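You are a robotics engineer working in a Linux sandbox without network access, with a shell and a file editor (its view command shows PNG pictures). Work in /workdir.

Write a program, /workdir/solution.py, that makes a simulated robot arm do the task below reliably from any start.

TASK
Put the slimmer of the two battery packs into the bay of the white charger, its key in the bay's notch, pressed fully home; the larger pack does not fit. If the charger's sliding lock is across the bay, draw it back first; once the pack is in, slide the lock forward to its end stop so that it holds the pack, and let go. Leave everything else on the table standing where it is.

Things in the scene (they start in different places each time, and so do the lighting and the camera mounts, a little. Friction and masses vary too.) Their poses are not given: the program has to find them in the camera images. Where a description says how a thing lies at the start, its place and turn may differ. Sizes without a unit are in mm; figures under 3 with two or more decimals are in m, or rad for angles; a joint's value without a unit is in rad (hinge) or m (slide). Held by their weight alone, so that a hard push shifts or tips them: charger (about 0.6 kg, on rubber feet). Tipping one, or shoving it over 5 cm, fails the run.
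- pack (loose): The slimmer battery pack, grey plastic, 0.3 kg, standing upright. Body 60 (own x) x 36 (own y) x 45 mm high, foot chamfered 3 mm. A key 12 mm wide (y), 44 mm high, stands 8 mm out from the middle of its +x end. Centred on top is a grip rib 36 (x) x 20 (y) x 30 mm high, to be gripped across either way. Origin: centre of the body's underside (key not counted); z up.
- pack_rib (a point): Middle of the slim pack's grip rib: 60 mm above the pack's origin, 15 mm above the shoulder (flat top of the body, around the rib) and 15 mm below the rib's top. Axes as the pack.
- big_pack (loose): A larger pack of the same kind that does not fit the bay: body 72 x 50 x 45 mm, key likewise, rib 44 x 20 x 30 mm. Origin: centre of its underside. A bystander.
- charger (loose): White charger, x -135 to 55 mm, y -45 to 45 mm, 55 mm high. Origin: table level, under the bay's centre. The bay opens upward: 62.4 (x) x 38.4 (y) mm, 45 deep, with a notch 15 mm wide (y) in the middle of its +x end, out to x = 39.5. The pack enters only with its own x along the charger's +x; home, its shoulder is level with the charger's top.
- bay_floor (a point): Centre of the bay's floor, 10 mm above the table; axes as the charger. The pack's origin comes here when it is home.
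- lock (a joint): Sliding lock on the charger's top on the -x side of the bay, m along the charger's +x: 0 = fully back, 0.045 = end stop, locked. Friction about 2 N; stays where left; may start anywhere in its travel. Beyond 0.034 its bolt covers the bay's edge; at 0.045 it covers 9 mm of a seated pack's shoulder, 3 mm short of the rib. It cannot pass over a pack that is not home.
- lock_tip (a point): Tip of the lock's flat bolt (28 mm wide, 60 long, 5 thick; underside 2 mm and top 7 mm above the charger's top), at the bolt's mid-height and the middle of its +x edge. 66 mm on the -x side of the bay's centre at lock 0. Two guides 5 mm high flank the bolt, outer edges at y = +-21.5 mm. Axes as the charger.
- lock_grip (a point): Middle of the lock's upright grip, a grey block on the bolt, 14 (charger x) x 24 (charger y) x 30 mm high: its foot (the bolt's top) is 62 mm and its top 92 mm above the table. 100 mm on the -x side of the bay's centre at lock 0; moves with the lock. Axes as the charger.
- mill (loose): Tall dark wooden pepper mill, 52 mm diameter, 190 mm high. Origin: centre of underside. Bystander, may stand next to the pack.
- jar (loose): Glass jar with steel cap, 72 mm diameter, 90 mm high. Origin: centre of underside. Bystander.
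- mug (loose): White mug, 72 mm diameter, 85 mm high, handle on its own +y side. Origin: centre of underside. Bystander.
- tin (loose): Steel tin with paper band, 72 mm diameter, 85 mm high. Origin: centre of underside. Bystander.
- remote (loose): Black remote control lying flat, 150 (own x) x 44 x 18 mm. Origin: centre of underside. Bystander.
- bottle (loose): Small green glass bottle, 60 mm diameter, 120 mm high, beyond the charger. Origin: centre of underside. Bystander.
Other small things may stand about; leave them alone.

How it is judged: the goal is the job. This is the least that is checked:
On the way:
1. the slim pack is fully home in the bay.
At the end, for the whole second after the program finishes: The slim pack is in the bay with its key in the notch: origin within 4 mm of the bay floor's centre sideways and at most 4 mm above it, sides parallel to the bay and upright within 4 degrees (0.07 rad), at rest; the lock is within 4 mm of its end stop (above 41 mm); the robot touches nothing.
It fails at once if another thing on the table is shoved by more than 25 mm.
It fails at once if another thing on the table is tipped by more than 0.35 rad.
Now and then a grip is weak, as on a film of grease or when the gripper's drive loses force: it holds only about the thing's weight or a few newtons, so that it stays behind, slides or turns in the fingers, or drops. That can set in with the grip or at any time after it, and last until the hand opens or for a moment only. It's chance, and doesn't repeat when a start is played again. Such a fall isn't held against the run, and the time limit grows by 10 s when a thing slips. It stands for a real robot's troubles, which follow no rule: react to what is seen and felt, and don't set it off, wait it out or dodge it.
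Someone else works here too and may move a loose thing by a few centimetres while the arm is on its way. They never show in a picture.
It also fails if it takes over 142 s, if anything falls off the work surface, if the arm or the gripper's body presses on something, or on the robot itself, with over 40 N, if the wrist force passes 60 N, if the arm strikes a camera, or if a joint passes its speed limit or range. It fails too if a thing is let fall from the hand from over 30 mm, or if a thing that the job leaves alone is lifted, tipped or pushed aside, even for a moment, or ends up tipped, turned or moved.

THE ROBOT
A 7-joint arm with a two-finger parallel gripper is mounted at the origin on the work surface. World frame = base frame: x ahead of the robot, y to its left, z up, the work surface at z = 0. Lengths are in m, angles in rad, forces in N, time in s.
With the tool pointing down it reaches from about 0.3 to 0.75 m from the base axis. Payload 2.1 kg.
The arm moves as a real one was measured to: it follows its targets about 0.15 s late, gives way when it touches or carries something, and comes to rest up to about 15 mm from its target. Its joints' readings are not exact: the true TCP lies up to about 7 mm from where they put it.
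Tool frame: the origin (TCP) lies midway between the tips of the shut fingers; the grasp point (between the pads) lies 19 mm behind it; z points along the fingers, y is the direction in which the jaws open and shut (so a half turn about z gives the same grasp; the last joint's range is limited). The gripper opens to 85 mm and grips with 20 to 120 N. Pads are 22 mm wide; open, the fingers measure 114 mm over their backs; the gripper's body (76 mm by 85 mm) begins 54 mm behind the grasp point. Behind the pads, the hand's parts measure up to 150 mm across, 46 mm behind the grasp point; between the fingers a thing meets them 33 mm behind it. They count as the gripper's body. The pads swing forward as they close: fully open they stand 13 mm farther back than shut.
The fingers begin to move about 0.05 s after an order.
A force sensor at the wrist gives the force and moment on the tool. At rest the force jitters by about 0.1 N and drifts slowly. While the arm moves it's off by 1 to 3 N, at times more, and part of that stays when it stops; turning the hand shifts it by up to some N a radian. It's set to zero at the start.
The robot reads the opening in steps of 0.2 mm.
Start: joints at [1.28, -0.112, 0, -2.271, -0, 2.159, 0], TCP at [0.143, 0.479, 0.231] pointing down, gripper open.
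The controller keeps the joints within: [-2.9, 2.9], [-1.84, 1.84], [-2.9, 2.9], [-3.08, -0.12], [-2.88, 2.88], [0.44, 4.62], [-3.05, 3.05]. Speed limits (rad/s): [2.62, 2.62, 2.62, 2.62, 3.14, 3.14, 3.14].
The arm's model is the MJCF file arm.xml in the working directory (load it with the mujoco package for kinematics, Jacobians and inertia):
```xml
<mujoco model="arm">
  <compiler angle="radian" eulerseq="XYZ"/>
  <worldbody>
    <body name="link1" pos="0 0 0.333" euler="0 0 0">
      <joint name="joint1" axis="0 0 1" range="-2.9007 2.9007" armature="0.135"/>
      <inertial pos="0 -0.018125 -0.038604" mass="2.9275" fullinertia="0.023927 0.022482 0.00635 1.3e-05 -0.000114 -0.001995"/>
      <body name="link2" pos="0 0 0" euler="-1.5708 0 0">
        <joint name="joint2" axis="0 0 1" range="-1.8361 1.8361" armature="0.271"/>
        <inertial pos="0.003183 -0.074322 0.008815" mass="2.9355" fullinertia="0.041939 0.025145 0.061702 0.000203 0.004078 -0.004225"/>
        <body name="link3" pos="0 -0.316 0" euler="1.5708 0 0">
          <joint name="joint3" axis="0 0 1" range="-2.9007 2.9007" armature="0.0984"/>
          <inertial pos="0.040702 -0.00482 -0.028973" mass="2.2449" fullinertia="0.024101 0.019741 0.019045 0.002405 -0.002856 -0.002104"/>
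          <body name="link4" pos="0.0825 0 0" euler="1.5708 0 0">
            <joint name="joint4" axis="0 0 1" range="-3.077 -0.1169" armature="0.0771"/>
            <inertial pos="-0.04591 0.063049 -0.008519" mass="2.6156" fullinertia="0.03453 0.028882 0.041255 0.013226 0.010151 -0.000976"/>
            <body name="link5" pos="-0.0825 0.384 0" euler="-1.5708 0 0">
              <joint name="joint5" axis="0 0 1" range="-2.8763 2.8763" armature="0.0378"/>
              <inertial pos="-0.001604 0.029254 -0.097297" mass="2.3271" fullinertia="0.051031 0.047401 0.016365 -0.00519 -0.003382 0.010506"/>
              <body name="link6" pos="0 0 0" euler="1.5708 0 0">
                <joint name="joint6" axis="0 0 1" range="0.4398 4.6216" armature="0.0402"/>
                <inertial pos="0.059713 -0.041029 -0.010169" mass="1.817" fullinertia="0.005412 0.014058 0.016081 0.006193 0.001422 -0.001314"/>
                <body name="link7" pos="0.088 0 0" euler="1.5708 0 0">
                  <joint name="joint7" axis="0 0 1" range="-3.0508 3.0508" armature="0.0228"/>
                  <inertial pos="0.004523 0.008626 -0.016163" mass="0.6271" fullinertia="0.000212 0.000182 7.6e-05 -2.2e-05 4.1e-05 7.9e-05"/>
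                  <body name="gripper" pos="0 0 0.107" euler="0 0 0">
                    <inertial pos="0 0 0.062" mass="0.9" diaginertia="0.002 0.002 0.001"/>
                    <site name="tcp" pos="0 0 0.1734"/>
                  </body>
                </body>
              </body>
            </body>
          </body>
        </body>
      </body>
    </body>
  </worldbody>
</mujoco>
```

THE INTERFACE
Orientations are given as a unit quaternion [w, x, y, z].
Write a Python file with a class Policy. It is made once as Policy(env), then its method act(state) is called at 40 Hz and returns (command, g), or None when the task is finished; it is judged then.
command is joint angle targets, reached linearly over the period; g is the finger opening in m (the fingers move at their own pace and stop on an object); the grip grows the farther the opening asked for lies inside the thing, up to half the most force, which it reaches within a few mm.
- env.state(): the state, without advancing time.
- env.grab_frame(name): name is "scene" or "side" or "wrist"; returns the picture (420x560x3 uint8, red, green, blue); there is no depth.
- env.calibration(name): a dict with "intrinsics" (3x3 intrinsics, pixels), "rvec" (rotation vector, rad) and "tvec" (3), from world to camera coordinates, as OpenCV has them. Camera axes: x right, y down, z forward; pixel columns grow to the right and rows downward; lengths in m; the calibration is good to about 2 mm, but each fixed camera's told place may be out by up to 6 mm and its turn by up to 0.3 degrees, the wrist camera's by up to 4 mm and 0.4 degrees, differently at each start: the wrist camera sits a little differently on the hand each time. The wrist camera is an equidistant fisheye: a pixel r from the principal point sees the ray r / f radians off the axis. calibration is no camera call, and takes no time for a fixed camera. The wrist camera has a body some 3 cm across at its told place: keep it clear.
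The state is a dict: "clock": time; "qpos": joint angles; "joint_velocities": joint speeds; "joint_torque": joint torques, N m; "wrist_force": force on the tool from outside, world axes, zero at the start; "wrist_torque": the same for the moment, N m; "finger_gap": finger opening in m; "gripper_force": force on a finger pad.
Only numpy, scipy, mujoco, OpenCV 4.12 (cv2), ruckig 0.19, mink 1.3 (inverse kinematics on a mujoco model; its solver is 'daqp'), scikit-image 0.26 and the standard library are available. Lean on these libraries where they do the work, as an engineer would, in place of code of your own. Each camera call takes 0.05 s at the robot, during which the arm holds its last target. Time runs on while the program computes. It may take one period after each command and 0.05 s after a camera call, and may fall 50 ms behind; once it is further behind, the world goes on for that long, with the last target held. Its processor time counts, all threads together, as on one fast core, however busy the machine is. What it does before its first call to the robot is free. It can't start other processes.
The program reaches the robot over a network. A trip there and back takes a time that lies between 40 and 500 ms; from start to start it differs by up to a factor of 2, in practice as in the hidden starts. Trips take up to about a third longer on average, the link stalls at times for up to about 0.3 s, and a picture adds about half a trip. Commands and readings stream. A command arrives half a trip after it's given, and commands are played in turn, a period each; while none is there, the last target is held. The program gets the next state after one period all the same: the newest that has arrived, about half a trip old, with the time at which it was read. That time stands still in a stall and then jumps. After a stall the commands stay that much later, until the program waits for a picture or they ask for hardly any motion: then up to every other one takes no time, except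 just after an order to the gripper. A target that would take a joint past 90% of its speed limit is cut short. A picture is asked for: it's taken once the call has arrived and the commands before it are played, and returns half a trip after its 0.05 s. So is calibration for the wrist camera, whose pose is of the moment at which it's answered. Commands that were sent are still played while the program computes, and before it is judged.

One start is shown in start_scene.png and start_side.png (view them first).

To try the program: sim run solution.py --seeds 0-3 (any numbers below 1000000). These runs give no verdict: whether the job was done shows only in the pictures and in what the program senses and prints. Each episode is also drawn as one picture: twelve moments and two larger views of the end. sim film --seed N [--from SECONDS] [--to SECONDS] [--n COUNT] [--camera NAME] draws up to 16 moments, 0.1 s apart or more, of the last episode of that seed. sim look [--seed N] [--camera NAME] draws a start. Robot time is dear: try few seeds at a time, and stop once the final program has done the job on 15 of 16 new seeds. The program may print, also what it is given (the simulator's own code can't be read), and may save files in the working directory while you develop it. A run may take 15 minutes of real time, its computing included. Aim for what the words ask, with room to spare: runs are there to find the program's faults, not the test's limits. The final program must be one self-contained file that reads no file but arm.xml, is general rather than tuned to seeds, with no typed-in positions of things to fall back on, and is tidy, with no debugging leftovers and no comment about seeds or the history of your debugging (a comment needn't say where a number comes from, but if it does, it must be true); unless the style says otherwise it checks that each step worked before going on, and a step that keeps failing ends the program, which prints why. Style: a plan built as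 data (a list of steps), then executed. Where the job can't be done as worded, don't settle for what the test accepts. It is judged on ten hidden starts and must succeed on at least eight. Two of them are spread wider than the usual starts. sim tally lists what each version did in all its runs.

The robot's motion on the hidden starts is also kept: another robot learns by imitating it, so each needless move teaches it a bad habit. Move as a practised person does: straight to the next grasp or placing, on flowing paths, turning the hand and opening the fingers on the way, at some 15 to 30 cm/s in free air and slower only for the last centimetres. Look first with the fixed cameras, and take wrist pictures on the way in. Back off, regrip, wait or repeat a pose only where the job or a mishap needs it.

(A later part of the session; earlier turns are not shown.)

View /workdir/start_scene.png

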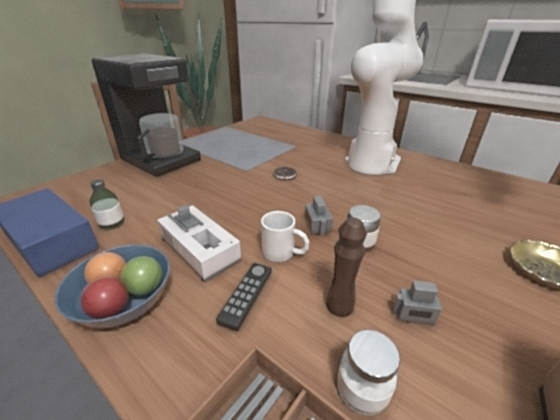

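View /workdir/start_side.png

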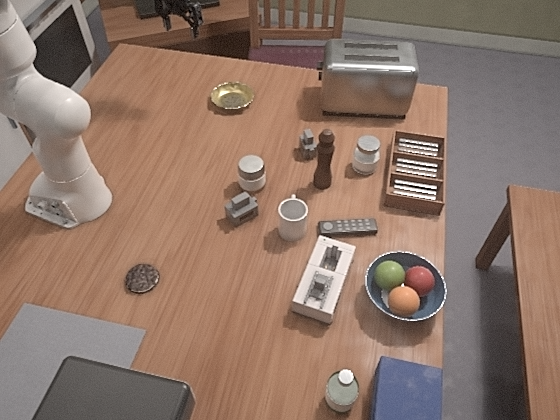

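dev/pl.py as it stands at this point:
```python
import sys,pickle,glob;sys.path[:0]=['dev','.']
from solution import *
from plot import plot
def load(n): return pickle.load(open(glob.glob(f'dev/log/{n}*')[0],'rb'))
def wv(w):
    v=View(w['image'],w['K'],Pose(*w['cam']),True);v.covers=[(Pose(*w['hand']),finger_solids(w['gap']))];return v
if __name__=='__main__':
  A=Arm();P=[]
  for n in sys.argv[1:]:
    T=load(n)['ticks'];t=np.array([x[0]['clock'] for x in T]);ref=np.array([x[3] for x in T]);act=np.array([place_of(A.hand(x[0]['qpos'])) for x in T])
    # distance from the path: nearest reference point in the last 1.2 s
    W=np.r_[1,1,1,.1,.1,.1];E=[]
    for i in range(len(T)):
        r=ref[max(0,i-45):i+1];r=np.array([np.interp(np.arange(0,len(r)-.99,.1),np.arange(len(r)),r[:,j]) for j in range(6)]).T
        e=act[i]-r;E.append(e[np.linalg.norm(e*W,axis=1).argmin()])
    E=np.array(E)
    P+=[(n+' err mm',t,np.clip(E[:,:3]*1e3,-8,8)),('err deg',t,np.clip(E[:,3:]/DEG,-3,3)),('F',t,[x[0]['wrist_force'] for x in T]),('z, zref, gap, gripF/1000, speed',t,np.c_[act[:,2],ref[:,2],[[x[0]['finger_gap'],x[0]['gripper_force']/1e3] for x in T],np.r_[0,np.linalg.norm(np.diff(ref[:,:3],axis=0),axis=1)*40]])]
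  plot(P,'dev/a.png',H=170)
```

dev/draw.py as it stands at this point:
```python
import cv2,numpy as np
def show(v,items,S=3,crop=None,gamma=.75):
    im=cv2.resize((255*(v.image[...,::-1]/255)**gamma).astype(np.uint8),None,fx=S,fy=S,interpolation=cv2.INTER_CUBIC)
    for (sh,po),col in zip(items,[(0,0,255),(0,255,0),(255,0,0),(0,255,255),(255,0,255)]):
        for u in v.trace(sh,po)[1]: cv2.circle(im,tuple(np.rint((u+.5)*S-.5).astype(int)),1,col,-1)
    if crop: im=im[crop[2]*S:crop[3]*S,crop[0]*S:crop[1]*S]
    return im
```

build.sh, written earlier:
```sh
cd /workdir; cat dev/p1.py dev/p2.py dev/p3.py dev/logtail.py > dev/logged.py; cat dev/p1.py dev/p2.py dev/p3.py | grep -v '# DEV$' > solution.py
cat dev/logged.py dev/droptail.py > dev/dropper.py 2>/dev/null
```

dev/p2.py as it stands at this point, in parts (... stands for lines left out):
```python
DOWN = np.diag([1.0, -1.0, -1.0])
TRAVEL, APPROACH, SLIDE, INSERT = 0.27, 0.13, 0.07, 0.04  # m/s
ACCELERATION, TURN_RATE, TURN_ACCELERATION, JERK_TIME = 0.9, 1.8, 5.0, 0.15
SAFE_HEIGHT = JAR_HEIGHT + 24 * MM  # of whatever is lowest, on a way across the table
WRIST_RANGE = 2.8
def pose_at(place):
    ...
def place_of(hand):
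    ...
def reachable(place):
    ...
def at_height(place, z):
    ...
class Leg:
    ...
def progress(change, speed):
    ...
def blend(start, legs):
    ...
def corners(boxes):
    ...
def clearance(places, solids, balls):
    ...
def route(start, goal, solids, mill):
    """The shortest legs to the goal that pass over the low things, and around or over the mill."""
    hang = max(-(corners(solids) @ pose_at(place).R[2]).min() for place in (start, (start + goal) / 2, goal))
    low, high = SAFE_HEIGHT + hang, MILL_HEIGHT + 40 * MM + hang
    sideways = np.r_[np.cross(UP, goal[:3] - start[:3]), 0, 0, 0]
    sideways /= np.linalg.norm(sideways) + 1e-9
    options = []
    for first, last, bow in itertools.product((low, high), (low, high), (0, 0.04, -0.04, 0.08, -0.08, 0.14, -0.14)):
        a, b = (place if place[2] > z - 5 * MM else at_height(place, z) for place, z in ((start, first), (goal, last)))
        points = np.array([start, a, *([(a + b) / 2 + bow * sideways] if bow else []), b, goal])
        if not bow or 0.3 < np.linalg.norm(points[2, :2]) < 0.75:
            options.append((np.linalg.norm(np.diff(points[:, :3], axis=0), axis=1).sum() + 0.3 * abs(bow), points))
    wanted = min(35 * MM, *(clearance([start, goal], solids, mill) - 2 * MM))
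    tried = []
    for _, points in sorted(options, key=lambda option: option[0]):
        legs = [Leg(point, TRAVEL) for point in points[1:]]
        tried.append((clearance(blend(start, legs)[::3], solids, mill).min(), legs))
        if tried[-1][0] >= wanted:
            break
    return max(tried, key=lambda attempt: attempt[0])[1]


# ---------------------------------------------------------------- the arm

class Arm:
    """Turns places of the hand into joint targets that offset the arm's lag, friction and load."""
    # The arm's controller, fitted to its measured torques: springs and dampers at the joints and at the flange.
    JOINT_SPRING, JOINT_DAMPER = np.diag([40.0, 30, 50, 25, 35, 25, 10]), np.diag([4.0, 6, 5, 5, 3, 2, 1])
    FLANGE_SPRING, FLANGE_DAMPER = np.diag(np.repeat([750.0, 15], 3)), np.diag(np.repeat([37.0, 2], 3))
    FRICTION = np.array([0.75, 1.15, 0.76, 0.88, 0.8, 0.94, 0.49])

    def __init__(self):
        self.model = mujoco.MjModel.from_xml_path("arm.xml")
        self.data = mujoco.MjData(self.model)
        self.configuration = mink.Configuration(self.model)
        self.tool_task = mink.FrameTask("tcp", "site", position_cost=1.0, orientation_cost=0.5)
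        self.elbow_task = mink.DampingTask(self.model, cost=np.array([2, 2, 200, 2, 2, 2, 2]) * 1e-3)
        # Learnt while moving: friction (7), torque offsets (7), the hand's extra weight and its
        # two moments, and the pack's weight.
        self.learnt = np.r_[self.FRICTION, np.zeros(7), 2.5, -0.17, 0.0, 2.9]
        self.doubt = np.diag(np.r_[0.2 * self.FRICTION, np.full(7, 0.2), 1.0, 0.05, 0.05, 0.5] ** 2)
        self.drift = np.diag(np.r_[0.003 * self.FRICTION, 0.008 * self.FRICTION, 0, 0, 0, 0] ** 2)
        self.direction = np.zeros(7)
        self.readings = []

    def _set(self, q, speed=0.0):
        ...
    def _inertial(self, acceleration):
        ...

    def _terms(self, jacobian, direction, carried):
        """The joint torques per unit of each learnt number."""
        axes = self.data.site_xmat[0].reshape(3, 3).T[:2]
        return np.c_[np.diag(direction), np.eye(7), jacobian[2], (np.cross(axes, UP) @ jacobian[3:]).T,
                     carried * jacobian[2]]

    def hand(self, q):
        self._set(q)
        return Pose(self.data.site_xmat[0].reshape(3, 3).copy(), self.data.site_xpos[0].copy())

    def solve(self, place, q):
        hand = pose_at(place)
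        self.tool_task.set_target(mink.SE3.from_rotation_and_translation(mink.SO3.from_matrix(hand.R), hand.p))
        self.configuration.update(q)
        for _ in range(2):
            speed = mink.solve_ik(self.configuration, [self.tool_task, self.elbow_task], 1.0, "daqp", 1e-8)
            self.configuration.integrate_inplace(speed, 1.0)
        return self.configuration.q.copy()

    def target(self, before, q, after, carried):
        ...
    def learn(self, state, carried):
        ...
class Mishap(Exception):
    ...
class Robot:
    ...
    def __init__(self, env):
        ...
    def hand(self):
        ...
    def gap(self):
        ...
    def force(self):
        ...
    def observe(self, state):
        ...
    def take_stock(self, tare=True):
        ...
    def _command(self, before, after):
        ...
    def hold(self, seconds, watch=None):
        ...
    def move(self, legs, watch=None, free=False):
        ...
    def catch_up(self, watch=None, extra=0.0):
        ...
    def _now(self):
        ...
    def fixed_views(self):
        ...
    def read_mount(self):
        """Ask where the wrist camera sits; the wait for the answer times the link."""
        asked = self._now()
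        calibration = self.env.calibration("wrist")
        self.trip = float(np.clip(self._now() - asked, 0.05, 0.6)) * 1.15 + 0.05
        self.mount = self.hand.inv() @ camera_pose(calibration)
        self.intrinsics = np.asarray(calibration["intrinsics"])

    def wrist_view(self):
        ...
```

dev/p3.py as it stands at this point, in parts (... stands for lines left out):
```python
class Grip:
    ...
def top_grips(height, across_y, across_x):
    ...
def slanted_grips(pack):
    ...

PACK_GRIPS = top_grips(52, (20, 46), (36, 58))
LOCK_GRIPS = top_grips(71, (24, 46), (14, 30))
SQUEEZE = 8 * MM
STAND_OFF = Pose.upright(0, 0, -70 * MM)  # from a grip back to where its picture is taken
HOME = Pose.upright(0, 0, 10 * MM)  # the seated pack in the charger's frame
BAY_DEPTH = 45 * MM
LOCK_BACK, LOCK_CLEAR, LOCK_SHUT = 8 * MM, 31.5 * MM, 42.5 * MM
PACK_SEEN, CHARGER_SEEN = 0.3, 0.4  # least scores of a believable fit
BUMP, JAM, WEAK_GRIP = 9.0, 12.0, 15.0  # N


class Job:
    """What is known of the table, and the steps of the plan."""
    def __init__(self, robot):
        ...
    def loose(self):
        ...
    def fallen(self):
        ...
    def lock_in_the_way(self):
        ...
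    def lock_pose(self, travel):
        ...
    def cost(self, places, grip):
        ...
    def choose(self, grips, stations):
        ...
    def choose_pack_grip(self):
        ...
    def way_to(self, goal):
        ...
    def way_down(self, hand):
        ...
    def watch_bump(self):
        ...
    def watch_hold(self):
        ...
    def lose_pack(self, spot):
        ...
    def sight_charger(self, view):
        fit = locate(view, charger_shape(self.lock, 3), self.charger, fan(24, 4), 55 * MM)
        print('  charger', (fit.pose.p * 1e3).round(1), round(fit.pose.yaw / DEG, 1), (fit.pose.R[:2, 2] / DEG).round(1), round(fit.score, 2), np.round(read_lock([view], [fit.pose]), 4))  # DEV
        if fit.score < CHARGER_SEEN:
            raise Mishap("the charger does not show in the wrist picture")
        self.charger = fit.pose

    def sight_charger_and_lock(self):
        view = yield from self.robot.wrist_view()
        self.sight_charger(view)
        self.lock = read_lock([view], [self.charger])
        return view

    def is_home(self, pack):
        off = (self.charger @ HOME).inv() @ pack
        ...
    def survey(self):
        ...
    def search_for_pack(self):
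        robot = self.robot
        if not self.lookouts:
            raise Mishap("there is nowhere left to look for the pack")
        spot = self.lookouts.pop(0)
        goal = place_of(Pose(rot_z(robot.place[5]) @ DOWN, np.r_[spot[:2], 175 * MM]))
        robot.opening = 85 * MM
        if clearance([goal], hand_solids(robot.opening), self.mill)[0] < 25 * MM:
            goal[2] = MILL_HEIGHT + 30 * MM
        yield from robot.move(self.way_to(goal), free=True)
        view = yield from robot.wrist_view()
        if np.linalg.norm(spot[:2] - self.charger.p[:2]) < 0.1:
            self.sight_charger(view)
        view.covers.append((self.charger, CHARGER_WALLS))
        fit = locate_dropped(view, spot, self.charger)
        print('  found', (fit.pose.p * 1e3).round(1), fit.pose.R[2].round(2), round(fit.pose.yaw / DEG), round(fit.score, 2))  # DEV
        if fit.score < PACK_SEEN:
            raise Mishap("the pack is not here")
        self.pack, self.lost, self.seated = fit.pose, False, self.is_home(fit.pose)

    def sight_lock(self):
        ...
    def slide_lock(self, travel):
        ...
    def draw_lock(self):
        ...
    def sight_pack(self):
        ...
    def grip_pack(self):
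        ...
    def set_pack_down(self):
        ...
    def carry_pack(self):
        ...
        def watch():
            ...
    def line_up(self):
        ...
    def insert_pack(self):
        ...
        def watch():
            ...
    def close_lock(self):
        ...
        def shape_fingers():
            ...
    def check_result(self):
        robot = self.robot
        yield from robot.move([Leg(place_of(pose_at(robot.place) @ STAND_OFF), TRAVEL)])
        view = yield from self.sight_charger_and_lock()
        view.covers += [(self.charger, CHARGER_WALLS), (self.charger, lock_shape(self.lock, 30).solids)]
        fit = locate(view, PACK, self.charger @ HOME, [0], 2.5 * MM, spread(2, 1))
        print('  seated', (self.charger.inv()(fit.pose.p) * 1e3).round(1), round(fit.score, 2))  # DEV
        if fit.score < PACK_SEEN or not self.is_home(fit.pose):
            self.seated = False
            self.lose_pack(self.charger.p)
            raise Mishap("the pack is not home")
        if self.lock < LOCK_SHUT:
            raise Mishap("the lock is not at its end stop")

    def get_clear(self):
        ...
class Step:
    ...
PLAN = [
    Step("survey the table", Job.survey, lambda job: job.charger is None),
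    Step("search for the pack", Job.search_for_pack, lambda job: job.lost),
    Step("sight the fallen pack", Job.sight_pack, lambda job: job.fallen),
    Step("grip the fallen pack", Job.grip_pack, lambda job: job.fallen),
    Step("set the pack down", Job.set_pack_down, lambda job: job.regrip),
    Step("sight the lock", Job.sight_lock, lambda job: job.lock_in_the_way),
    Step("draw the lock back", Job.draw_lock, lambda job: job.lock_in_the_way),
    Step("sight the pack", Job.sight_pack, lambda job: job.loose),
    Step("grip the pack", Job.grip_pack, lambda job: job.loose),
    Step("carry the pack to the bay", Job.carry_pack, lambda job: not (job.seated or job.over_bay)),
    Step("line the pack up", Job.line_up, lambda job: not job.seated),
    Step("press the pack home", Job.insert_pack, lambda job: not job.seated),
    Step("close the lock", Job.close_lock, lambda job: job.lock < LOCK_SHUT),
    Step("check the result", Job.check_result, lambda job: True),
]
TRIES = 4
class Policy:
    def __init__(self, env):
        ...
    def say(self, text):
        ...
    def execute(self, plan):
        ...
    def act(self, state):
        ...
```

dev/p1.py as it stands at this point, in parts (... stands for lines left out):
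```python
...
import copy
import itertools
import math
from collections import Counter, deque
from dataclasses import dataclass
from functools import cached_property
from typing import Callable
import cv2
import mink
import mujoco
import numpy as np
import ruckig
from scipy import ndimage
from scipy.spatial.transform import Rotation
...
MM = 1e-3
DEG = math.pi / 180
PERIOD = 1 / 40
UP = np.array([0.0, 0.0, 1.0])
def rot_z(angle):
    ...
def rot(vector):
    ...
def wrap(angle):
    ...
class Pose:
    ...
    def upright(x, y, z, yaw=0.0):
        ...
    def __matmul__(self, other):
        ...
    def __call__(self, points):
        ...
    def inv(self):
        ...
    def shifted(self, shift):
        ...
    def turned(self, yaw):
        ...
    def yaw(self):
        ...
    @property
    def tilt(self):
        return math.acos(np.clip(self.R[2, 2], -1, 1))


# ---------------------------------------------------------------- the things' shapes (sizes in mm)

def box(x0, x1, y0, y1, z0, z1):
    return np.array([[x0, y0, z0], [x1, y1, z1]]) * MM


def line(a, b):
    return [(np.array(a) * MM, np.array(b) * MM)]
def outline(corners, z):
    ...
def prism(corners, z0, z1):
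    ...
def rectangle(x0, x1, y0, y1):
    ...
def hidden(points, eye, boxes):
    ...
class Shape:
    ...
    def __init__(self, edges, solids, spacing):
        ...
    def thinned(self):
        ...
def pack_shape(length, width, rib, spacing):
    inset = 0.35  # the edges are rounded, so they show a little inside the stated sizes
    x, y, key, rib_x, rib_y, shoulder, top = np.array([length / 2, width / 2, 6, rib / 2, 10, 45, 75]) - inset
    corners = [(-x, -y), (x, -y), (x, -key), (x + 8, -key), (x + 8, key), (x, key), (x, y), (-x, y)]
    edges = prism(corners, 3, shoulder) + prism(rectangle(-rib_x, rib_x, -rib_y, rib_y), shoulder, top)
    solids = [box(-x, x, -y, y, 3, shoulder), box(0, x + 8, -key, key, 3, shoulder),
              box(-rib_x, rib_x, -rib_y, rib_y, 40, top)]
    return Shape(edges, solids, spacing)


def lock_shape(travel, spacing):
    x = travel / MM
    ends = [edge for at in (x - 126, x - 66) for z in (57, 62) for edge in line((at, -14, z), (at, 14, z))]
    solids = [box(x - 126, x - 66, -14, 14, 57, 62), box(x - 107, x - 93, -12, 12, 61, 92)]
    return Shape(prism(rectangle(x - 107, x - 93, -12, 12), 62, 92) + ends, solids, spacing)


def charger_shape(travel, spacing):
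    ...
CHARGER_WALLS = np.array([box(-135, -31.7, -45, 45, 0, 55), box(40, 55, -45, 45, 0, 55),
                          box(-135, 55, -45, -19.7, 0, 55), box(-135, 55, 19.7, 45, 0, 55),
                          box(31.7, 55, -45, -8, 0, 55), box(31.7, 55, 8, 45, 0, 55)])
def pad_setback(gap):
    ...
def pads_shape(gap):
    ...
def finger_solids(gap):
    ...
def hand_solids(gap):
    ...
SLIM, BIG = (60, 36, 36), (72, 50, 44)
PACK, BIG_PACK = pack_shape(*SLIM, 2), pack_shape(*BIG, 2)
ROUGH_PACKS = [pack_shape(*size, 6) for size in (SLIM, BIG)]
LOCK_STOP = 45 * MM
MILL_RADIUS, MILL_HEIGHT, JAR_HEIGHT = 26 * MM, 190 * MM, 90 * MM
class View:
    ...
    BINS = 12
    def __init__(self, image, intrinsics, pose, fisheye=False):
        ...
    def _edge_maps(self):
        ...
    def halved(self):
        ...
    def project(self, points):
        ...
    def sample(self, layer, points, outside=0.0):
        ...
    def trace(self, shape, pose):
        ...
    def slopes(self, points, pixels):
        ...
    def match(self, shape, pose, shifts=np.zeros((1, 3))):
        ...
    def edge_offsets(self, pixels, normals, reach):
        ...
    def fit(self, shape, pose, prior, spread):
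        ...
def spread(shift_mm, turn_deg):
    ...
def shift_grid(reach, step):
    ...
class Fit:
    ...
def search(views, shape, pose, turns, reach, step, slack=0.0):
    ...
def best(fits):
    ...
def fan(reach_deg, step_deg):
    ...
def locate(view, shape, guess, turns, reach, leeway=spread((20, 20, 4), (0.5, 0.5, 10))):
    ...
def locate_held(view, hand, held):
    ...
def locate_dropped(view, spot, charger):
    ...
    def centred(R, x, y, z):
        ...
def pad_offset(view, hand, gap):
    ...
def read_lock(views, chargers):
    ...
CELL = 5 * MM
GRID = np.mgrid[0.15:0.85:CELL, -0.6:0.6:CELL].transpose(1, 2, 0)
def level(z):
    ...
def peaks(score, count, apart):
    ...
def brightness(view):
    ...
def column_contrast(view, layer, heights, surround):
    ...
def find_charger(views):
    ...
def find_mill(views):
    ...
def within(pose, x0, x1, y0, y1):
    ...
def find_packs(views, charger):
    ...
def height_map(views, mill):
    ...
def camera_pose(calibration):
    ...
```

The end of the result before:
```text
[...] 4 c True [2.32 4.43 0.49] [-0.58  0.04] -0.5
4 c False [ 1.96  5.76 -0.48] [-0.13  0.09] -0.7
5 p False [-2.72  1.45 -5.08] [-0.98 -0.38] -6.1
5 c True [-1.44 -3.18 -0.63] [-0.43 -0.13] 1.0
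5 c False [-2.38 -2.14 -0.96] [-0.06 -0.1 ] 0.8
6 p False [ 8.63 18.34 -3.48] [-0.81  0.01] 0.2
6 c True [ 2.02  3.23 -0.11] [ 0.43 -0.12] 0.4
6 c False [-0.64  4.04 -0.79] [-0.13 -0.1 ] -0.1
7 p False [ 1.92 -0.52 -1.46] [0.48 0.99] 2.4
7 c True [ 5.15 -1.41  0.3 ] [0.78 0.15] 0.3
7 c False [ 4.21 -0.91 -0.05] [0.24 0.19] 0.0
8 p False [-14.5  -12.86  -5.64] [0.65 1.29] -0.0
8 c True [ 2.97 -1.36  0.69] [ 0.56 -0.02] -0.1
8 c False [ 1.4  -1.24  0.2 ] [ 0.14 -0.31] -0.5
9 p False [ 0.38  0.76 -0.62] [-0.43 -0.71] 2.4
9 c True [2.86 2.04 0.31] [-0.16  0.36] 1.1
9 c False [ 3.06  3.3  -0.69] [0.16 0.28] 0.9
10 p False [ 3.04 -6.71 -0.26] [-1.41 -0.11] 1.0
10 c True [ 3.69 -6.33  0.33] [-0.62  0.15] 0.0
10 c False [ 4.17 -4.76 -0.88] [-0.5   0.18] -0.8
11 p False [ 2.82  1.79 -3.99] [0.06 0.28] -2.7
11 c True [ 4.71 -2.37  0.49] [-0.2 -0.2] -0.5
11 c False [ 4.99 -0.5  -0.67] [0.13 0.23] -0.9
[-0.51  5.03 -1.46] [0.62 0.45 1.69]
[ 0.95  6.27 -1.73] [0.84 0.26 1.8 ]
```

```bash
cd /workdir; cat > dev/t7.py <<'E'
from pl import *
from draw import show
T=[]
for n in sys.argv[1:]:
    w=load(n)['wrist'][-1];v=wv(w);f=locate(v,charger_shape(.045,3),Pose(*w['charger']),fan(8,4),.02);lk=read_lock([v],[f.pose])
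    c=np.int32(v.project(f.pose([-.04,0,.06])));im=show(v,[(lock_shape(lk,1.5),f.pose)],4,(c[0]-55,c[0]+55,c[1]-100,c[1]+100));cv2.putText(im,f'{n} {lk*1e3:.1f}',(5,20),0,.7,(0,0,0),2);T.append(im)
cv2.imwrite('dev/a.png',np.vstack([np.hstack(T[:4]),np.hstack(T[4:8])]))
E
python dev/t7.py 214516 214229 214486 214488.17 214489 214518 214520.07 214520.09
python - <<'E'
s=open('/workdir/dev/p2.py').read()
s=s.replace("    FRICTION = np.array([0.75, 1.15, 0.76, 0.88, 0.8, 0.94, 0.49])\n","""    FRICTION = np.array([0.68, 1.15, 0.76, 0.9, 0.81, 0.92, 0.49])
    # True joint angles less their readings, fitted so that the wrist camera agrees with the fixed ones.
    ZERO_ERROR = np.array([0.16, 0.31, 0.21, 0.28, 0.86, -0.49, -1.98]) * DEG
""")
s=s.replace("np.r_[self.FRICTION, np.zeros(7), 2.5, -0.17, 0.0, 2.9]","np.r_[self.FRICTION, 0.18, -0.2, 0, -0.2, 0, 0, 0, 2.7, -0.17, 0.02, 2.9]")
s=s.replace("    def hand(self, q):\n        self._set(q)","    def hand(self, q):\n        self._set(q + self.ZERO_ERROR)")
s=s.replace("self.configuration.update(q)","self.configuration.update(q + self.ZERO_ERROR)").replace("return self.configuration.q.copy()","return self.configuration.q - self.ZERO_ERROR")
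s=s.replace("        self.mount = self.hand.inv() @ camera_pose(calibration)","        told_hand = self.arm.hand(self.state[\"qpos\"] - Arm.ZERO_ERROR)  # the camera's told pose goes by the readings\n        self.mount = told_hand.inv() @ camera_pose(calibration)")
open('/workdir/dev/p2.py','w').write(s)
s=open('/workdir/dev/p3.py').read().replace("8 * MM, 31.5 * MM, 42.5 * MM","8 * MM, 30.5 * MM, 42.5 * MM")
open('/workdir/dev/p3.py','w').write(s)
E
```

View /workdir/dev/a.png

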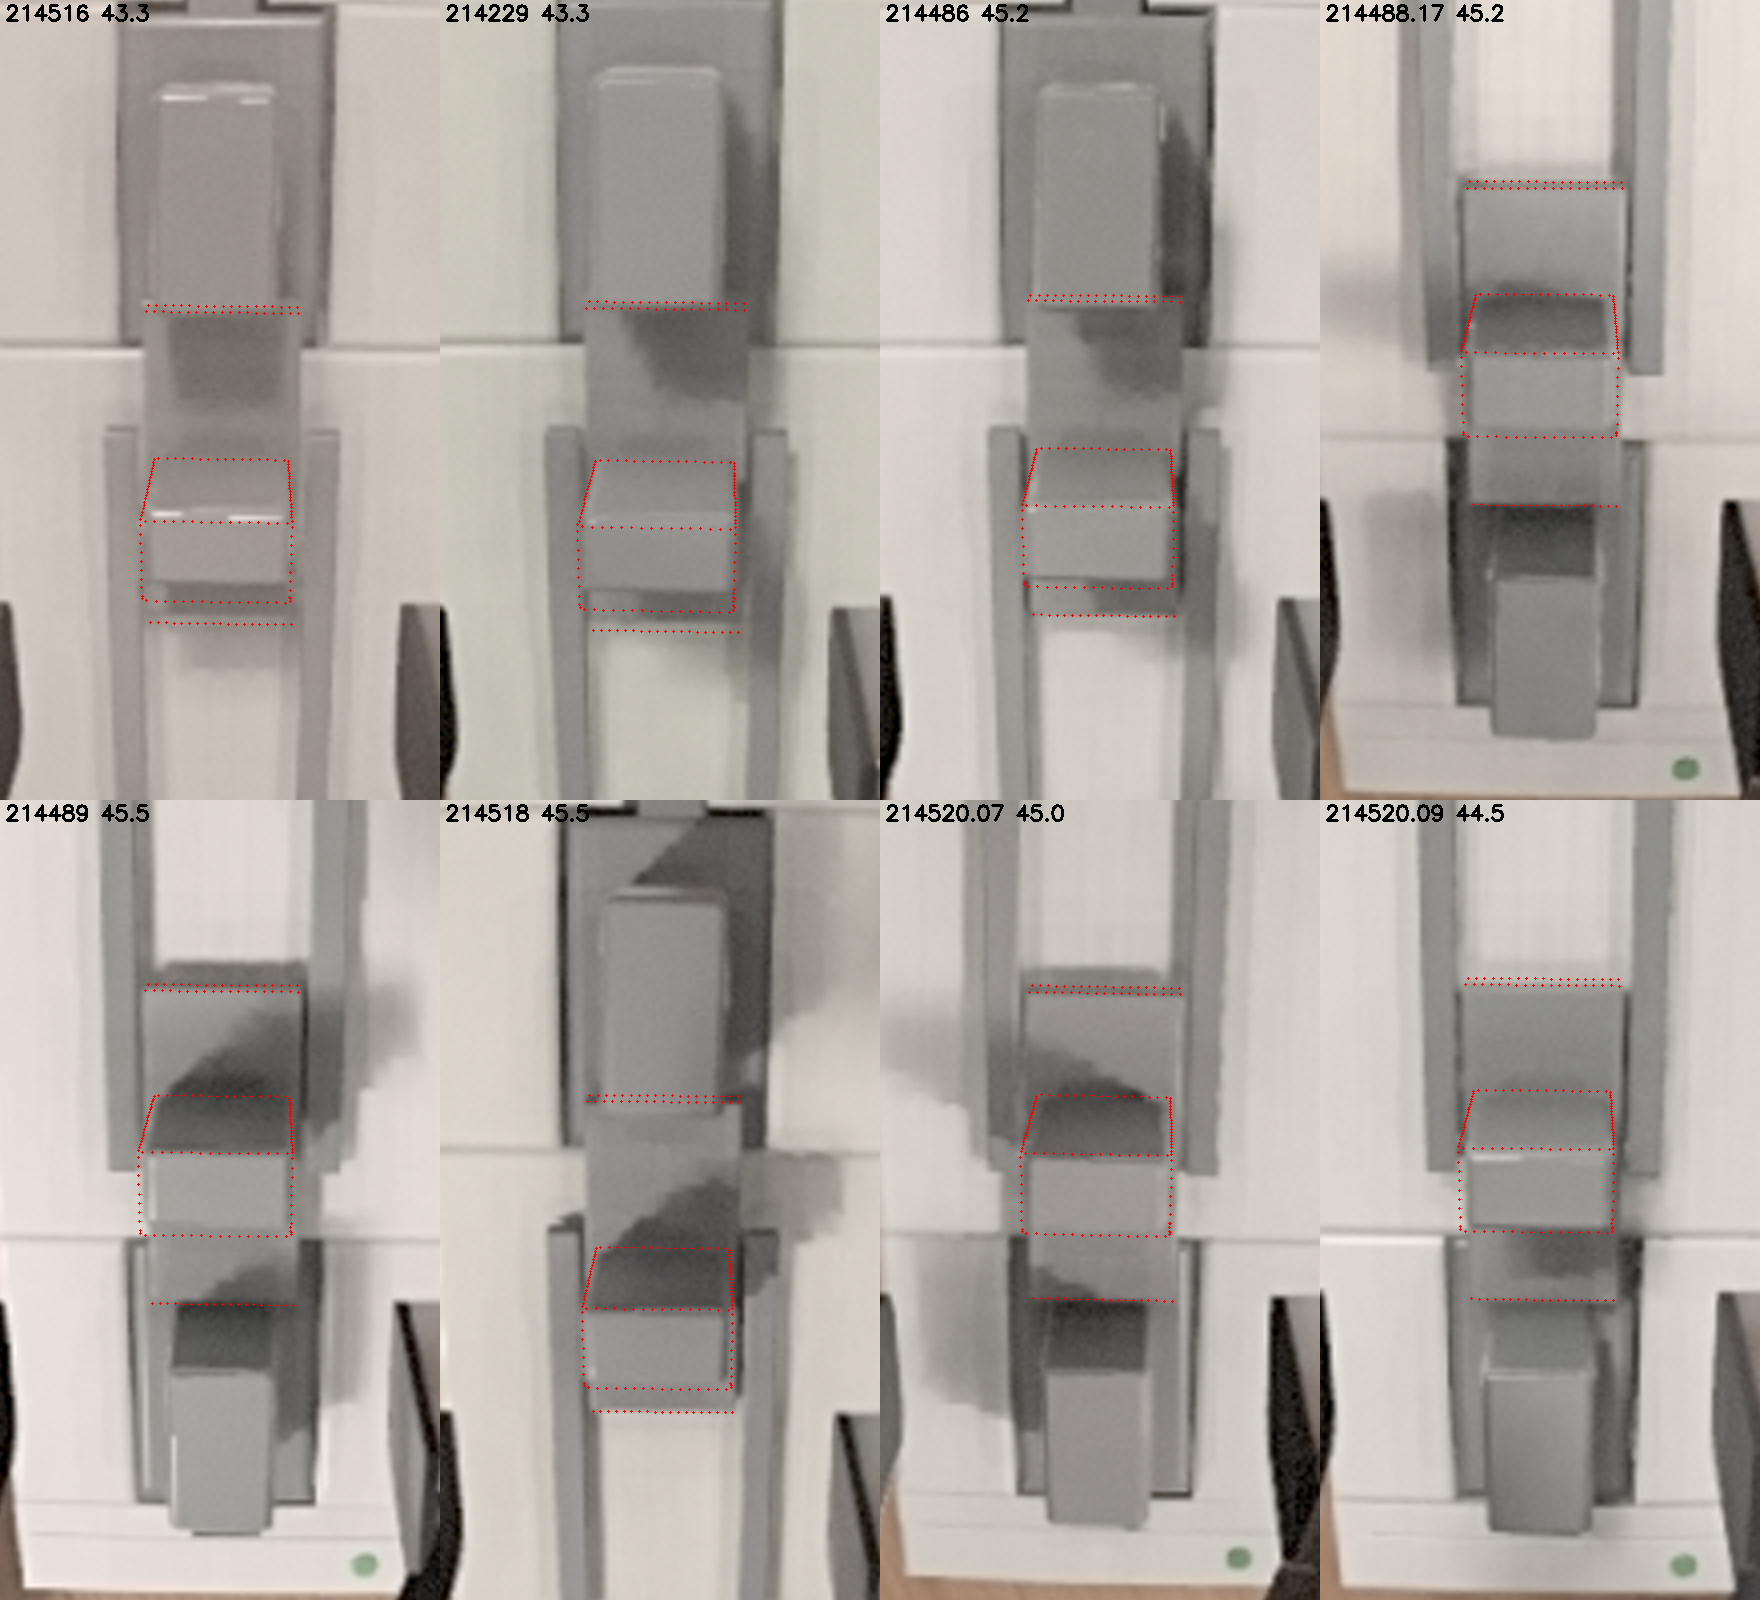

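```bash
cd /workdir; python - <<'E'
s=open('dev/p1.py').read()
s=s.replace("solids = [box(x - 126, x - 66, -14, 14, 57, 62), box(x - 107, x - 93, -12, 12, 61, 92)]\n    return Shape(prism(rectangle(x - 107, x - 93, -12, 12), 62, 92) + ends, solids, spacing)",
"grip, top = (x - 107 + ROUNDING, x - 93 - ROUNDING, ROUNDING - 12, 12 - ROUNDING), 92 - ROUNDING\n    solids = [box(x - 126, x - 66, -14, 14, 57, 62), box(*grip, 61, top)]\n    return Shape(prism(rectangle(*grip), 62, top) + ends, solids, spacing)")
s=s.replace("    inset = 0.35  # the edges are rounded, so they show a little inside the stated sizes\n","").replace("]) - inset","]) - ROUNDING")
s=s.replace("def box(x0","ROUNDING = 0.4  # rounded edges show this far inside the stated sizes\n\n\ndef box(x0")
open('dev/p1.py','w').write(s)
s=open('dev/p3.py').read()
s=s.replace('''        self.sight_charger(view)
        self.lock = read_lock([view], [self.charger])
        return view''','''        self.sight_charger(view)
        if self.seated:
            view.covers.append((self.charger @ HOME, PACK.solids))
        self.lock = read_lock([view], [self.charger])
        print('  lock', self.lock)  # DEV
        return view''')
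s=s.replace("view.covers += [(self.charger, CHARGER_WALLS), (self.charger, lock_shape(self.lock, 30).solids)]","view.covers[1:] = [(self.charger, CHARGER_WALLS), (self.charger, lock_shape(self.lock, 30).solids)]")
s=s.replace(", np.round(read_lock([view], [fit.pose]), 4))  # DEV",")  # DEV")
open('dev/p3.py','w').write(s)
E
cat > dev/droptail.py <<'E'


_Q = Policy
class Policy(_Q):
    n = None; k = 0; done = False
    def act(s, state):
        out = super().act(state)
        if out is None: return out
        r, j = s.robot, s.job
        if r.carrying and not s.done:
            if s.n is None:
                s.n = MODE(j); print('  INJECT at tick', s.n)
            s.k += 1
            hit = s.k >= s.n if s.n > 0 else (j.over_bay and r.place[2] < -s.n * MM)
            if hit:
                s.left = getattr(s, 'left', 12) - 1
                s.done = s.left == 0
                return out[0], j.grip.width + 1 * MM
        return out
MODE = lambda j: [30, 45, 60, 75, -170, -170, 85, -140][int(abs(j.stand.p[0]) * 1e5 + abs(j.stand.p[1]) * 1e4) % 8]
E
sh dev/build.sh; for n in 214516 214229; do :; done; sim run dev/dropper.py --seeds 13-20 | grep -v drawn
```

```text
seed 13: ran (46.38 s, 4.67 s of it while the program computed)
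  peaks (forces smoothed over 0.04 s; joint_speed as a share of its limit): {'wrist_N': 41.41, 'joint_speed': 1.04}; upsets: ['pack was moved 32 mm at 12.1 s']
  printed:
      0.0 s  survey the table
      survey [ 0.555 -0.192  0.   ] 78 lock 0.04275 pack [0.527 0.419 0.   ] -109 mill [0.475 0.215] trip 0.5770449999999999
      1.6 s  sight the lock
      charger [ 559.4 -194.4   -2. ] 78.3 [0.1 0.3] 0.77
      lock 0.043000000000000003
      6.3 s  draw the lock back
      charger [ 558.5 -194.1   -1.8] 78.1 [0.1 0.1] 0.66
      lock 0.012
      9.1 s  sight the pack
      pack [ 5.110e+02  3.914e+02 -1.000e-01] -112.2 [0.3 0.5] 0.45 0.24 mount [ 1.1 -2.8 -4.4]
     13.5 s  grip the pack
      grip [-0.3  0.5  0. ] 0.018876 61 [-0.3  0.4 -1.6] clear [0.058]
     15.5 s  carry the pack to the bay
      INJECT at tick 45
     17.7 s  mishap: the pack slipped out of the fingers
     17.7 s  search for the pack
      found [507.7 167.9  37.4] [-1.    0.01 -0.01] -156 0.56
     19.4 s  sight the fallen pack
      pack [488.3 171.4  40.8] -135.3 [31.8 47.6] 0.25 0 mount [ 1.1 -2.8 -4.4]
     23.1 s  mishap: the slim pack is not under the hand
     23.7 s  search for the pack
      found [795.7 310.6   3. ] [-0.08  0.99  0.08] 88 0.48
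     25.7 s  sight the fallen pack
      pack [818.2 299.9   3.1] 81.9 [56.6 -7.7] 0.05 0 mount [ 1.1 -2.8 -4.4]
     30.6 s  mishap: the slim pack is not under the hand
     30.6 s  search for the pack
      found [478.2 172.3  26.3] [ 0.99 -0.1  -0.04] -41 0.56
     34.0 s  sight the fallen pack
      pack [487.6 189.3  26.7] -17.2 [50.6 26.3] 0.29 0 mount [ 1.1 -2.8 -4.4]
     37.9 s  mishap: the slim pack is not under the hand
     38.2 s  search for the pack
      found [469.5 164.8  25.3] [ 1.    0.01 -0.03] 48 0.49
     40.6 s  sight the fallen pack
      pack [494.9 168.4  24.8] 89.5 [50.1 27.8] 0.21 0 mount [ 1.1 -2.8 -4.4]
     44.1 s  mishap: the slim pack is not under the hand
     44.7 s  giving up: 'sight the fallen pack' failed 4 times, last because the slim pack is not under the hand
    LOG 214685.43 [0.69, 1.25, 0.71, 0.89, 0.79, 0.88, 0.49, 0.05, -0.2, -0.12, -0.47, 0.12, -0.05, -0.02, 3.26, -0.19, 0.03, 2.75]
seed 14: ran (52.93 s, 3.77 s of it while the program computed)
  peaks (forces smoothed over 0.04 s; joint_speed as a share of its limit): {'wrist_N': 41.73, 'joint_speed': 0.87}
  printed:
      0.0 s  survey the table
      survey [ 0.523 -0.296  0.   ] 112 lock 0.0325 pack [0.484 0.36  0.   ] -154 mill [0.46  0.005] trip 0.548295
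      1.6 s  sight the lock
      charger [ 523.9 -300.3   -0.8] 112.5 [-0.2  0.1] 0.72
      lock 0.033
      6.8 s  draw the lock back
      charger [ 523.2 -300.4   -1.5] 112.5 [-0.1  0. ] 0.65
      lock 0.01175
      9.5 s  sight the pack
      pack [484.6 362.1  -2.8] -155.8 [ 0.3 -0.1] 0.47 0.24 mount [ 2.9 -1.4 -3.1]
     14.0 s  grip the pack
      grip [-0.  -0.4  0.4] 0.019032 60 [-0.4  0.2  2. ] clear [0.262]
     15.8 s  carry the pack to the bay
      INJECT at tick -140
     19.3 s  line the pack up
      held [ 0.3 -0.3  0.5] [0.1 0.2 0.1] 0.48
      charger [ 5.216e+02 -2.975e+02  3.000e-01] 112.4 [-0.1 -0.2] 0.73
     20.2 s  press the pack home
     21.6 s  mishap: the pack slipped out of the fingers
     22.1 s  search for the pack
      charger [ 5.201e+02 -2.996e+02  1.000e-01] 113.0 [ 0.2 -0.2] 0.78
      found [ 570.5 -357.8   17.8] [-0. -1. -0.] 114 0.85
     23.6 s  sight the fallen pack
      pack [ 567.4 -341.2   18.7] 114.6 [-52.1 -23.8] 0.38 0 mount [ 2.9 -1.4 -3.1]
     28.1 s  grip the fallen pack
      grip [-0.6 -1.   4.5] 0.02808 1 [-3.   0.1  2.7] clear [0.293]
     30.8 s  mishap: the fingers did not close on the rib
     31.9 s  sight the fallen pack
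      pack [ 577.6 -351.    18.7] 112.6 [-52.9 -22. ] 0.0 0 mount [ 2.9 -1.4 -3.1]
     33.9 s  mishap: the slim pack is not under the hand
     34.6 s  search for the pack
      charger [ 5.351e+02 -2.991e+02 -2.000e-01] 115.0 [ 0.5 -0. ] 0.74
      found [ 573.9 -438.1   17.5] [-0.03 -1.   -0.01] 25 0.8
     36.5 s  sight the fallen pack
      pack [ 558.2 -462.4   15.8] 11.7 [-11.7  56.1] 0.39 0 mount [ 2.9 -1.4 -3.1]
     40.7 s  grip the fallen pack
     42.6 s  mishap: the hand met something
     43.7 s  sight the fallen pack
      pack [ 565.4 -486.9   14.8] 3.9 [-3.9 57.2] 0.52 0 mount [ 2.9 -1.4 -3.1]
     45.8 s  grip the fallen pack
     46.4 s  mishap: the hand met something
     46.4 s  sight the fallen pack
      pack [ 550.5 -512.1   15.9] -2.0 [ 2.  57.3] 0.3 0 mount [ 2.9 -1.4 -3.1]
     48.2 s  grip the fallen pack
     50.1 s  mishap: the hand met something
     51.2 s  giving up: 'grip the fallen pack' failed 4 times, last because the hand met something
    LOG 214685.15 [0.69, 1.25, 0.74, 0.91, 0.75, 0.91, 0.49, 0.33, -0.03, 0.05, -0.45, 0.13, -0.01, 0.01, 3.24, -0.18, 0.03, 2.26]
seed 15: ran (43.68 s, 3.41 s of it while the program computed)
  peaks (forces smoothed over 0.04 s; joint_speed as a share of its limit): {'wrist_N': 13.6, 'joint_speed': 0.92}
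  printed:
      0.0 s  survey the table
      survey [ 0.659 -0.16   0.   ] 66 lock 0.01825 pack [0.653 0.201 0.   ] 52 mill [ 0.455 -0.005] trip 0.6154550000000001
      1.8 s  sight the pack
      pack [653.7 202.   -1.9] 54.4 [ 0.2 -0.3] 0.47 0.25 mount [ 1.   3.1 -4.3]
      5.7 s  grip the pack
      grip [ 1.4  0.9 -0.1] 0.018876 62 [ 0.2 -0.2 -1.8] clear [0.162]
      7.8 s  carry the pack to the bay
      INJECT at tick 30
      9.7 s  mishap: the pack slipped out of the fingers
      9.7 s  search for the pack
      found [728.1  55.9  43.3] [-0.99 -0.12 -0.12] 39 0.44
     11.7 s  sight the fallen pack
      pack [742.7  61.   46.6] 24.1 [-52.9  20.1] 0.15 0 mount [ 1.   3.1 -4.3]
     15.5 s  mishap: the slim pack is not under the hand
     15.9 s  search for the pack
      found [600.5  45.   42.8] [-1.   -0.05  0.02] -165 0.3
     18.3 s  sight the fallen pack
      pack [583.8  39.2  45.9] 167.3 [-11.9 -56.1] 0.22 0 mount [ 1.   3.1 -4.3]
     21.8 s  mishap: the slim pack is not under the hand
     22.3 s  search for the pack
      found [662.6  58.1   4.8] [-0.08 -0.08  0.99] 165 0.35
     24.1 s  sight the pack
      pack [681.5  77.5   7.5] 169.3 [-8.1 -2.9] 0.39 0 mount [ 1.   3.1 -4.3]
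     27.6 s  grip the pack
      grip [0.1 0.  0.1] 0.012012 0 [-0.1 -0.1  0. ] clear [0.099]
     29.5 s  mishap: the fingers did not close on the rib
     30.2 s  sight the pack
      pack [690.9  77.    4.9] 166.9 [-8.  -5.2] 0.36 0 mount [ 1.   3.1 -4.3]
     31.6 s  grip the pack
      grip [0.6 0.  0.8] 0.012012 0 [-0.2  0.1 -0. ] clear [0.104]
     33.4 s  mishap: the fingers did not close on the rib
     34.1 s  sight the pack
      pack [691.1  75.7   7.8] 169.3 [-8.  -6.8] 0.41 0 mount [ 1.   3.1 -4.3]
     35.4 s  grip the pack
      grip [0.8 0.  0.8] 0.012012 0 [0.  0.3 0.1] clear [0.1]
     37.2 s  mishap: the fingers did not close on the rib
     38.0 s  sight the pack
      pack [669.4  75.1  14.6] 166.3 [-8.8 -5.6] 0.33 0 mount [ 1.   3.1 -4.3]
     39.4 s  grip the pack
      grip [ 0.8 -0.2  0.1] 0.012012 0 [ 0.2 -0.   0.4] clear [0.085]
     41.2 s  mishap: the fingers did not close on the rib
     41.9 s  giving up: 'grip the pack' failed 4 times, last because the fingers did not close on the rib
    LOG 214669.83 [0.72, 1.3, 0.55, 0.88, 0.77, 0.92, 0.51, 0.32, -0.04, -0.16, -0.42, 0.1, -0.08, -0.02, 2.96, -0.17, 0.03, 2.85]
seed 16: ran (33.8 s, 2.59 s of it while the program computed)
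  peaks (forces smoothed over 0.04 s; joint_speed as a share of its limit): {'wrist_N': 12.48, 'joint_speed': 0.89}; upsets: ['pack was moved 20 mm at 3.9 s']
  printed:
      0.0 s  survey the table
      survey [ 0.622 -0.155  0.   ] 84 lock 0.0265 pack [0.53  0.152 0.   ] 52 mill [0.575 0.03 ] trip 0.4907949999999999
      1.5 s  sight the pack
      pack [543.7 146.9  -0.8] 54.1 [-0.1  0.1] 0.5 0.27 mount [ 3.6  0.1 -4. ]
      5.2 s  grip the pack
      grip [-0.   0.7  0.6] 0.018876 60 [ 0.1 -0.3 -0.3] clear [0.036]
      7.0 s  carry the pack to the bay
      INJECT at tick 60
      9.6 s  mishap: the pack slipped out of the fingers
      9.6 s  search for the pack
      found [ 582.9 -123.7   19.1] [ 0.03 -1.   -0.08] -100 0.35
     11.3 s  sight the fallen pack
      pack [ 558.1 -148.5   19.1] -113.9 [ 52.2 -23.2] 0.0 0 mount [ 3.6  0.1 -4. ]
     15.3 s  mishap: the slim pack is not under the hand
     15.8 s  search for the pack
      found [477.6  59.6  -2.9] [0.01 0.06 1.  ] -47 0.47
     18.0 s  sight the pack
      pack [476.3  61.7  -1.2] 134.1 [-0.1 -0.2] 0.46 0.24 mount [ 3.6  0.1 -4. ]
     20.8 s  grip the pack
      grip [-0.3 -0.5  0.5] 0.018876 60 [-0.2 -0.1 -1.3] clear [0.035]
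     22.5 s  carry the pack to the bay
     24.7 s  line the pack up
      held [ 0.3 -0.2  0.7] [-0.1 -0.1 -0.2] 0.45
      charger [ 6.359e+02 -1.611e+02  6.000e-01] 78.2 [-0.   0.2] 0.67
     25.4 s  press the pack home
      seat [ 0.3  0.6 -0.3] [-1.1  0.3  8. ]
     28.7 s  close the lock
     30.6 s  check the result
      charger [ 6.365e+02 -1.580e+02 -2.000e-01] 78.1 [0.  0.1] 0.79
      lock 0.045
      seated [-0.1  0.5 12.9] 0.46
     32.2 s  done: the pack is home and locked
    LOG 214655.48 [0.67, 1.12, 0.78, 1.0, 0.77, 0.9, 0.49, 0.18, -0.16, 0.04, -0.32, 0.05, -0.1, -0.02, 3.02, -0.15, -0.03, 2.12]
seed 17: ran (28.68 s, 1.59 s of it while the program computed)
  peaks (forces smoothed over 0.04 s; joint_speed as a share of its limit): {'wrist_N': 8.73, 'joint_speed': 0.66}
  printed:
      0.0 s  survey the table
      survey [ 0.589 -0.221  0.   ] 84 lock 0.02125 pack [0.582 0.318 0.   ] 90 mill [0.575 0.035] trip 0.5484099999999997
      1.6 s  sight the pack
      pack [580.9 317.7  -3.8] 86.0 [0.2 0.5] 0.45 0.31 mount [-0.8 -0.1 -4. ]
      5.0 s  grip the pack
      grip [0.6 1.6 0.3] 0.019032 60 [ 0.3 -0.5  1.3] clear [0.162]
      7.0 s  carry the pack to the bay
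      INJECT at tick 45
      9.2 s  mishap: the pack slipped out of the fingers
      9.2 s  search for the pack
      found [616.6 213.3 -10.1] [-0.02 -0.02  1.  ] 112 0.47
     11.0 s  sight the pack
      pack [ 6.167e+02  2.103e+02 -5.000e-01] 110.7 [-1.4  0.5] 0.5 0 mount [-0.8 -0.1 -4. ]
     13.9 s  grip the pack
      grip [-1.8  0.3  2. ] 0.034788 62 [0.4 0.1 0.3] clear [0.087]
     15.6 s  carry the pack to the bay
     18.3 s  line the pack up
      held [ 0.4  3.3 -1.3] [ 0.9 -0.2 -0.4] 0.46
      charger [ 587.4 -219.5    0.9] 84.1 [-0.2 -0.2] 0.72
     19.2 s  press the pack home
      seat [ 0.6 -0.  -0.2] [-1.9  1.7  9.1]
     22.4 s  close the lock
     25.5 s  check the result
      charger [ 5.876e+02 -2.200e+02 -1.000e-01] 83.6 [-0.   0.2] 0.78
      lock 0.04475
      seated [ 0.6 -0.9 11. ] 0.59
     27.1 s  done: the pack is home and locked
    LOG 214704.60 [0.6, 1.42, 0.76, 0.95, 0.8, 0.94, 0.51, 0.3, -0.52, 0.0, -0.08, 0.03, -0.0, -0.01, 2.73, -0.14, -0.03, 2.81]
seed 18: stopped at 21.62 s: the force at the wrist passed 60 N (21.62 s, 2.19 s of it while the program computed)
  peaks (forces smoothed over 0.04 s; joint_speed as a share of its limit): {'wrist_N': 60.41, 'joint_speed': 0.67}; upsets: ['pack was moved 35 mm at 4.9 s']
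  printed:
      0.0 s  survey the table
      survey [ 0.613 -0.184  0.   ] 68 lock 0.0325 pack [ 0.469 -0.058  0.   ] -45 mill [0.445 0.18 ] trip 0.5099999999999999
      1.5 s  sight the lock
      charger [ 613.6 -192.7   -2.3] 67.9 [0.2 0.1] 0.76
      lock 0.03275
      6.6 s  draw the lock back
      charger [ 613.3 -192.1   -1.9] 67.9 [ 0.1 -0.3] 0.69
      lock 0.010750000000000001
      9.1 s  sight the pack
      pack [497.  -47.2  -1.1] -42.1 [0.2 0.2] 0.45 0.3 mount [ 3.  -1.4 -6.2]
     11.9 s  grip the pack
      grip [-0.1 -0.1  0.5] 0.018876 59 [-0.1  0.1 -0.9] clear [0.115]
     13.8 s  carry the pack to the bay
      INJECT at tick -170
     15.9 s  line the pack up
      held [-1.   0.6 -1.9] [0.2 0.  0.4] 0.51
      charger [ 6.139e+02 -1.927e+02 -6.000e-01] 67.8 [ 0.1 -0.2] 0.78
     16.7 s  press the pack home
     17.5 s  mishap: the pack slipped out of the fingers
     17.5 s  search for the pack
      charger [ 613.7 -192.8   -1.5] 67.4 [0.1 0. ] 0.81
      found [ 591.9 -181.6   19.4] [-0.01 -1.   -0.  ] -112 0.55
     18.9 s  sight the fallen pack
seed 19: ran (41.04 s, 3.15 s of it while the program computed)
  peaks (forces smoothed over 0.04 s; joint_speed as a share of its limit): {'wrist_N': 30.33, 'joint_speed': 0.8}
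  printed:
      0.0 s  survey the table
      survey [ 0.462 -0.102  0.   ] 66 lock 0.01975 pack [0.48  0.398 0.   ] -113 mill [0.585 0.2  ] trip 0.6345449999999999
      1.8 s  sight the pack
      pack [479.8 398.3   1.3] -112.9 [-0.1  0.1] 0.46 0.25 mount [ 2.2  1.4 -2.1]
      5.0 s  grip the pack
      grip [0.5 0.5 0.5] 0.01872 61 [ 0.5  0.6 -0.7] clear [0.135]
      6.9 s  carry the pack to the bay
      INJECT at tick 60
      9.6 s  mishap: the pack slipped out of the fingers
      9.6 s  search for the pack
      found [474.  121.4  11.2] [-0.08  1.    0.06] 27 0.53
     11.6 s  sight the fallen pack
      pack [470.6 122.1  18.8] 29.5 [ 28.3 -49.8] 0.36 0 mount [ 2.2  1.4 -2.1]
     14.8 s  grip the fallen pack
      grip [16.4 13.3 26.4] 0.02808 6 [ 2.6 -5.  27.5] clear [0.087]
     17.6 s  mishap: the fingers did not close on the rib
     18.7 s  sight the fallen pack
      pack [468.6 126.   18.1] 20.5 [ 20.2 -53.6] 0.28 0 mount [ 2.2  1.4 -2.1]
     20.8 s  mishap: the slim pack is not under the hand
     21.4 s  search for the pack
      found [452.8 -99.2  19.8] [-0.   -1.   -0.06] 156 0.77
     23.2 s  sight the fallen pack
      pack [ 445.5 -124.    19.8] 146.2 [-31.8 -47.5] 0.0 0 mount [ 2.2  1.4 -2.1]
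     26.9 s  mishap: the slim pack is not under the hand
     27.6 s  search for the pack
      found [474.6 126.3  15.3] [ 0.03 -1.    0.03] -163 0.5
     30.2 s  sight the fallen pack
      pack [469.6 127.6  18.8] -160.2 [ 19.3 -53.9] 0.45 0 mount [ 2.2  1.4 -2.1]
     33.5 s  grip the fallen pack
     34.2 s  mishap: the hand met something
     34.2 s  sight the fallen pack
      pack [469.5 127.2  19.1] -160.0 [ 19.5 -53.8] 0.45 0 mount [ 2.2  1.4 -2.1]
     36.1 s  grip the fallen pack
     36.7 s  mishap: the hand met something
     36.7 s  sight the fallen pack
      pack [469.6 127.2  19.2] -160.0 [ 19.5 -53.8] 0.45 0 mount [ 2.2  1.4 -2.1]
     38.5 s  grip the fallen pack
     39.2 s  mishap: the hand met something
     39.2 s  giving up: 'grip the fallen pack' failed 4 times, last because the hand met something
    LOG 214762.56 [0.78, 1.24, 0.76, 0.92, 0.77, 0.92, 0.5, 0.21, 0.11, 0.0, -0.5, 0.11, -0.09, -0.05, 3.43, -0.2, 0.07, 1.97]
seed 20: stopped at 16.96 s: the force at the wrist passed 60 N (16.96 s, 2.13 s of it while the program computed)
  peaks (forces smoothed over 0.04 s; joint_speed as a share of its limit): {'wrist_N': 62.01, 'joint_speed': 0.6}; upsets: ['pack was moved 26 mm at 4.3 s']
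  printed:
      0.0 s  survey the table
      survey [ 0.55  -0.274  0.   ] 100 lock 0.0205 pack [0.633 0.246 0.   ] 150 mill [0.45  0.205] trip 0.6154550000000001
      1.8 s  sight the pack
      pack [ 6.134e+02  2.700e+02 -1.000e-01] 150.6 [-0.  -0.6] 0.56 0.31 mount [ 1.2 -0.7 -3.5]
      5.6 s  grip the pack
      grip [0.1 0.8 0.3] 0.018876 61 [0.6 0.  1.6] clear [0.087]
      7.7 s  carry the pack to the bay
      INJECT at tick -170
     10.7 s  line the pack up
      held [-0.2 -0.5 -6.1] [-1.  -0.2  0.2] 0.51
      charger [ 554.5 -268.9    2.2] 99.7 [ 0.  -0.1] 0.8
     11.5 s  press the pack home
     12.4 s  mishap: the pack slipped out of the fingers
     12.4 s  search for the pack
      charger [ 5.517e+02 -2.688e+02 -1.000e-01] 100.1 [ 0. -0.] 0.79
      found [ 521.3 -379.8   17.4] [-0.   -1.    0.01] -80 0.81
     14.0 s  sight the fallen pack
8 run
```

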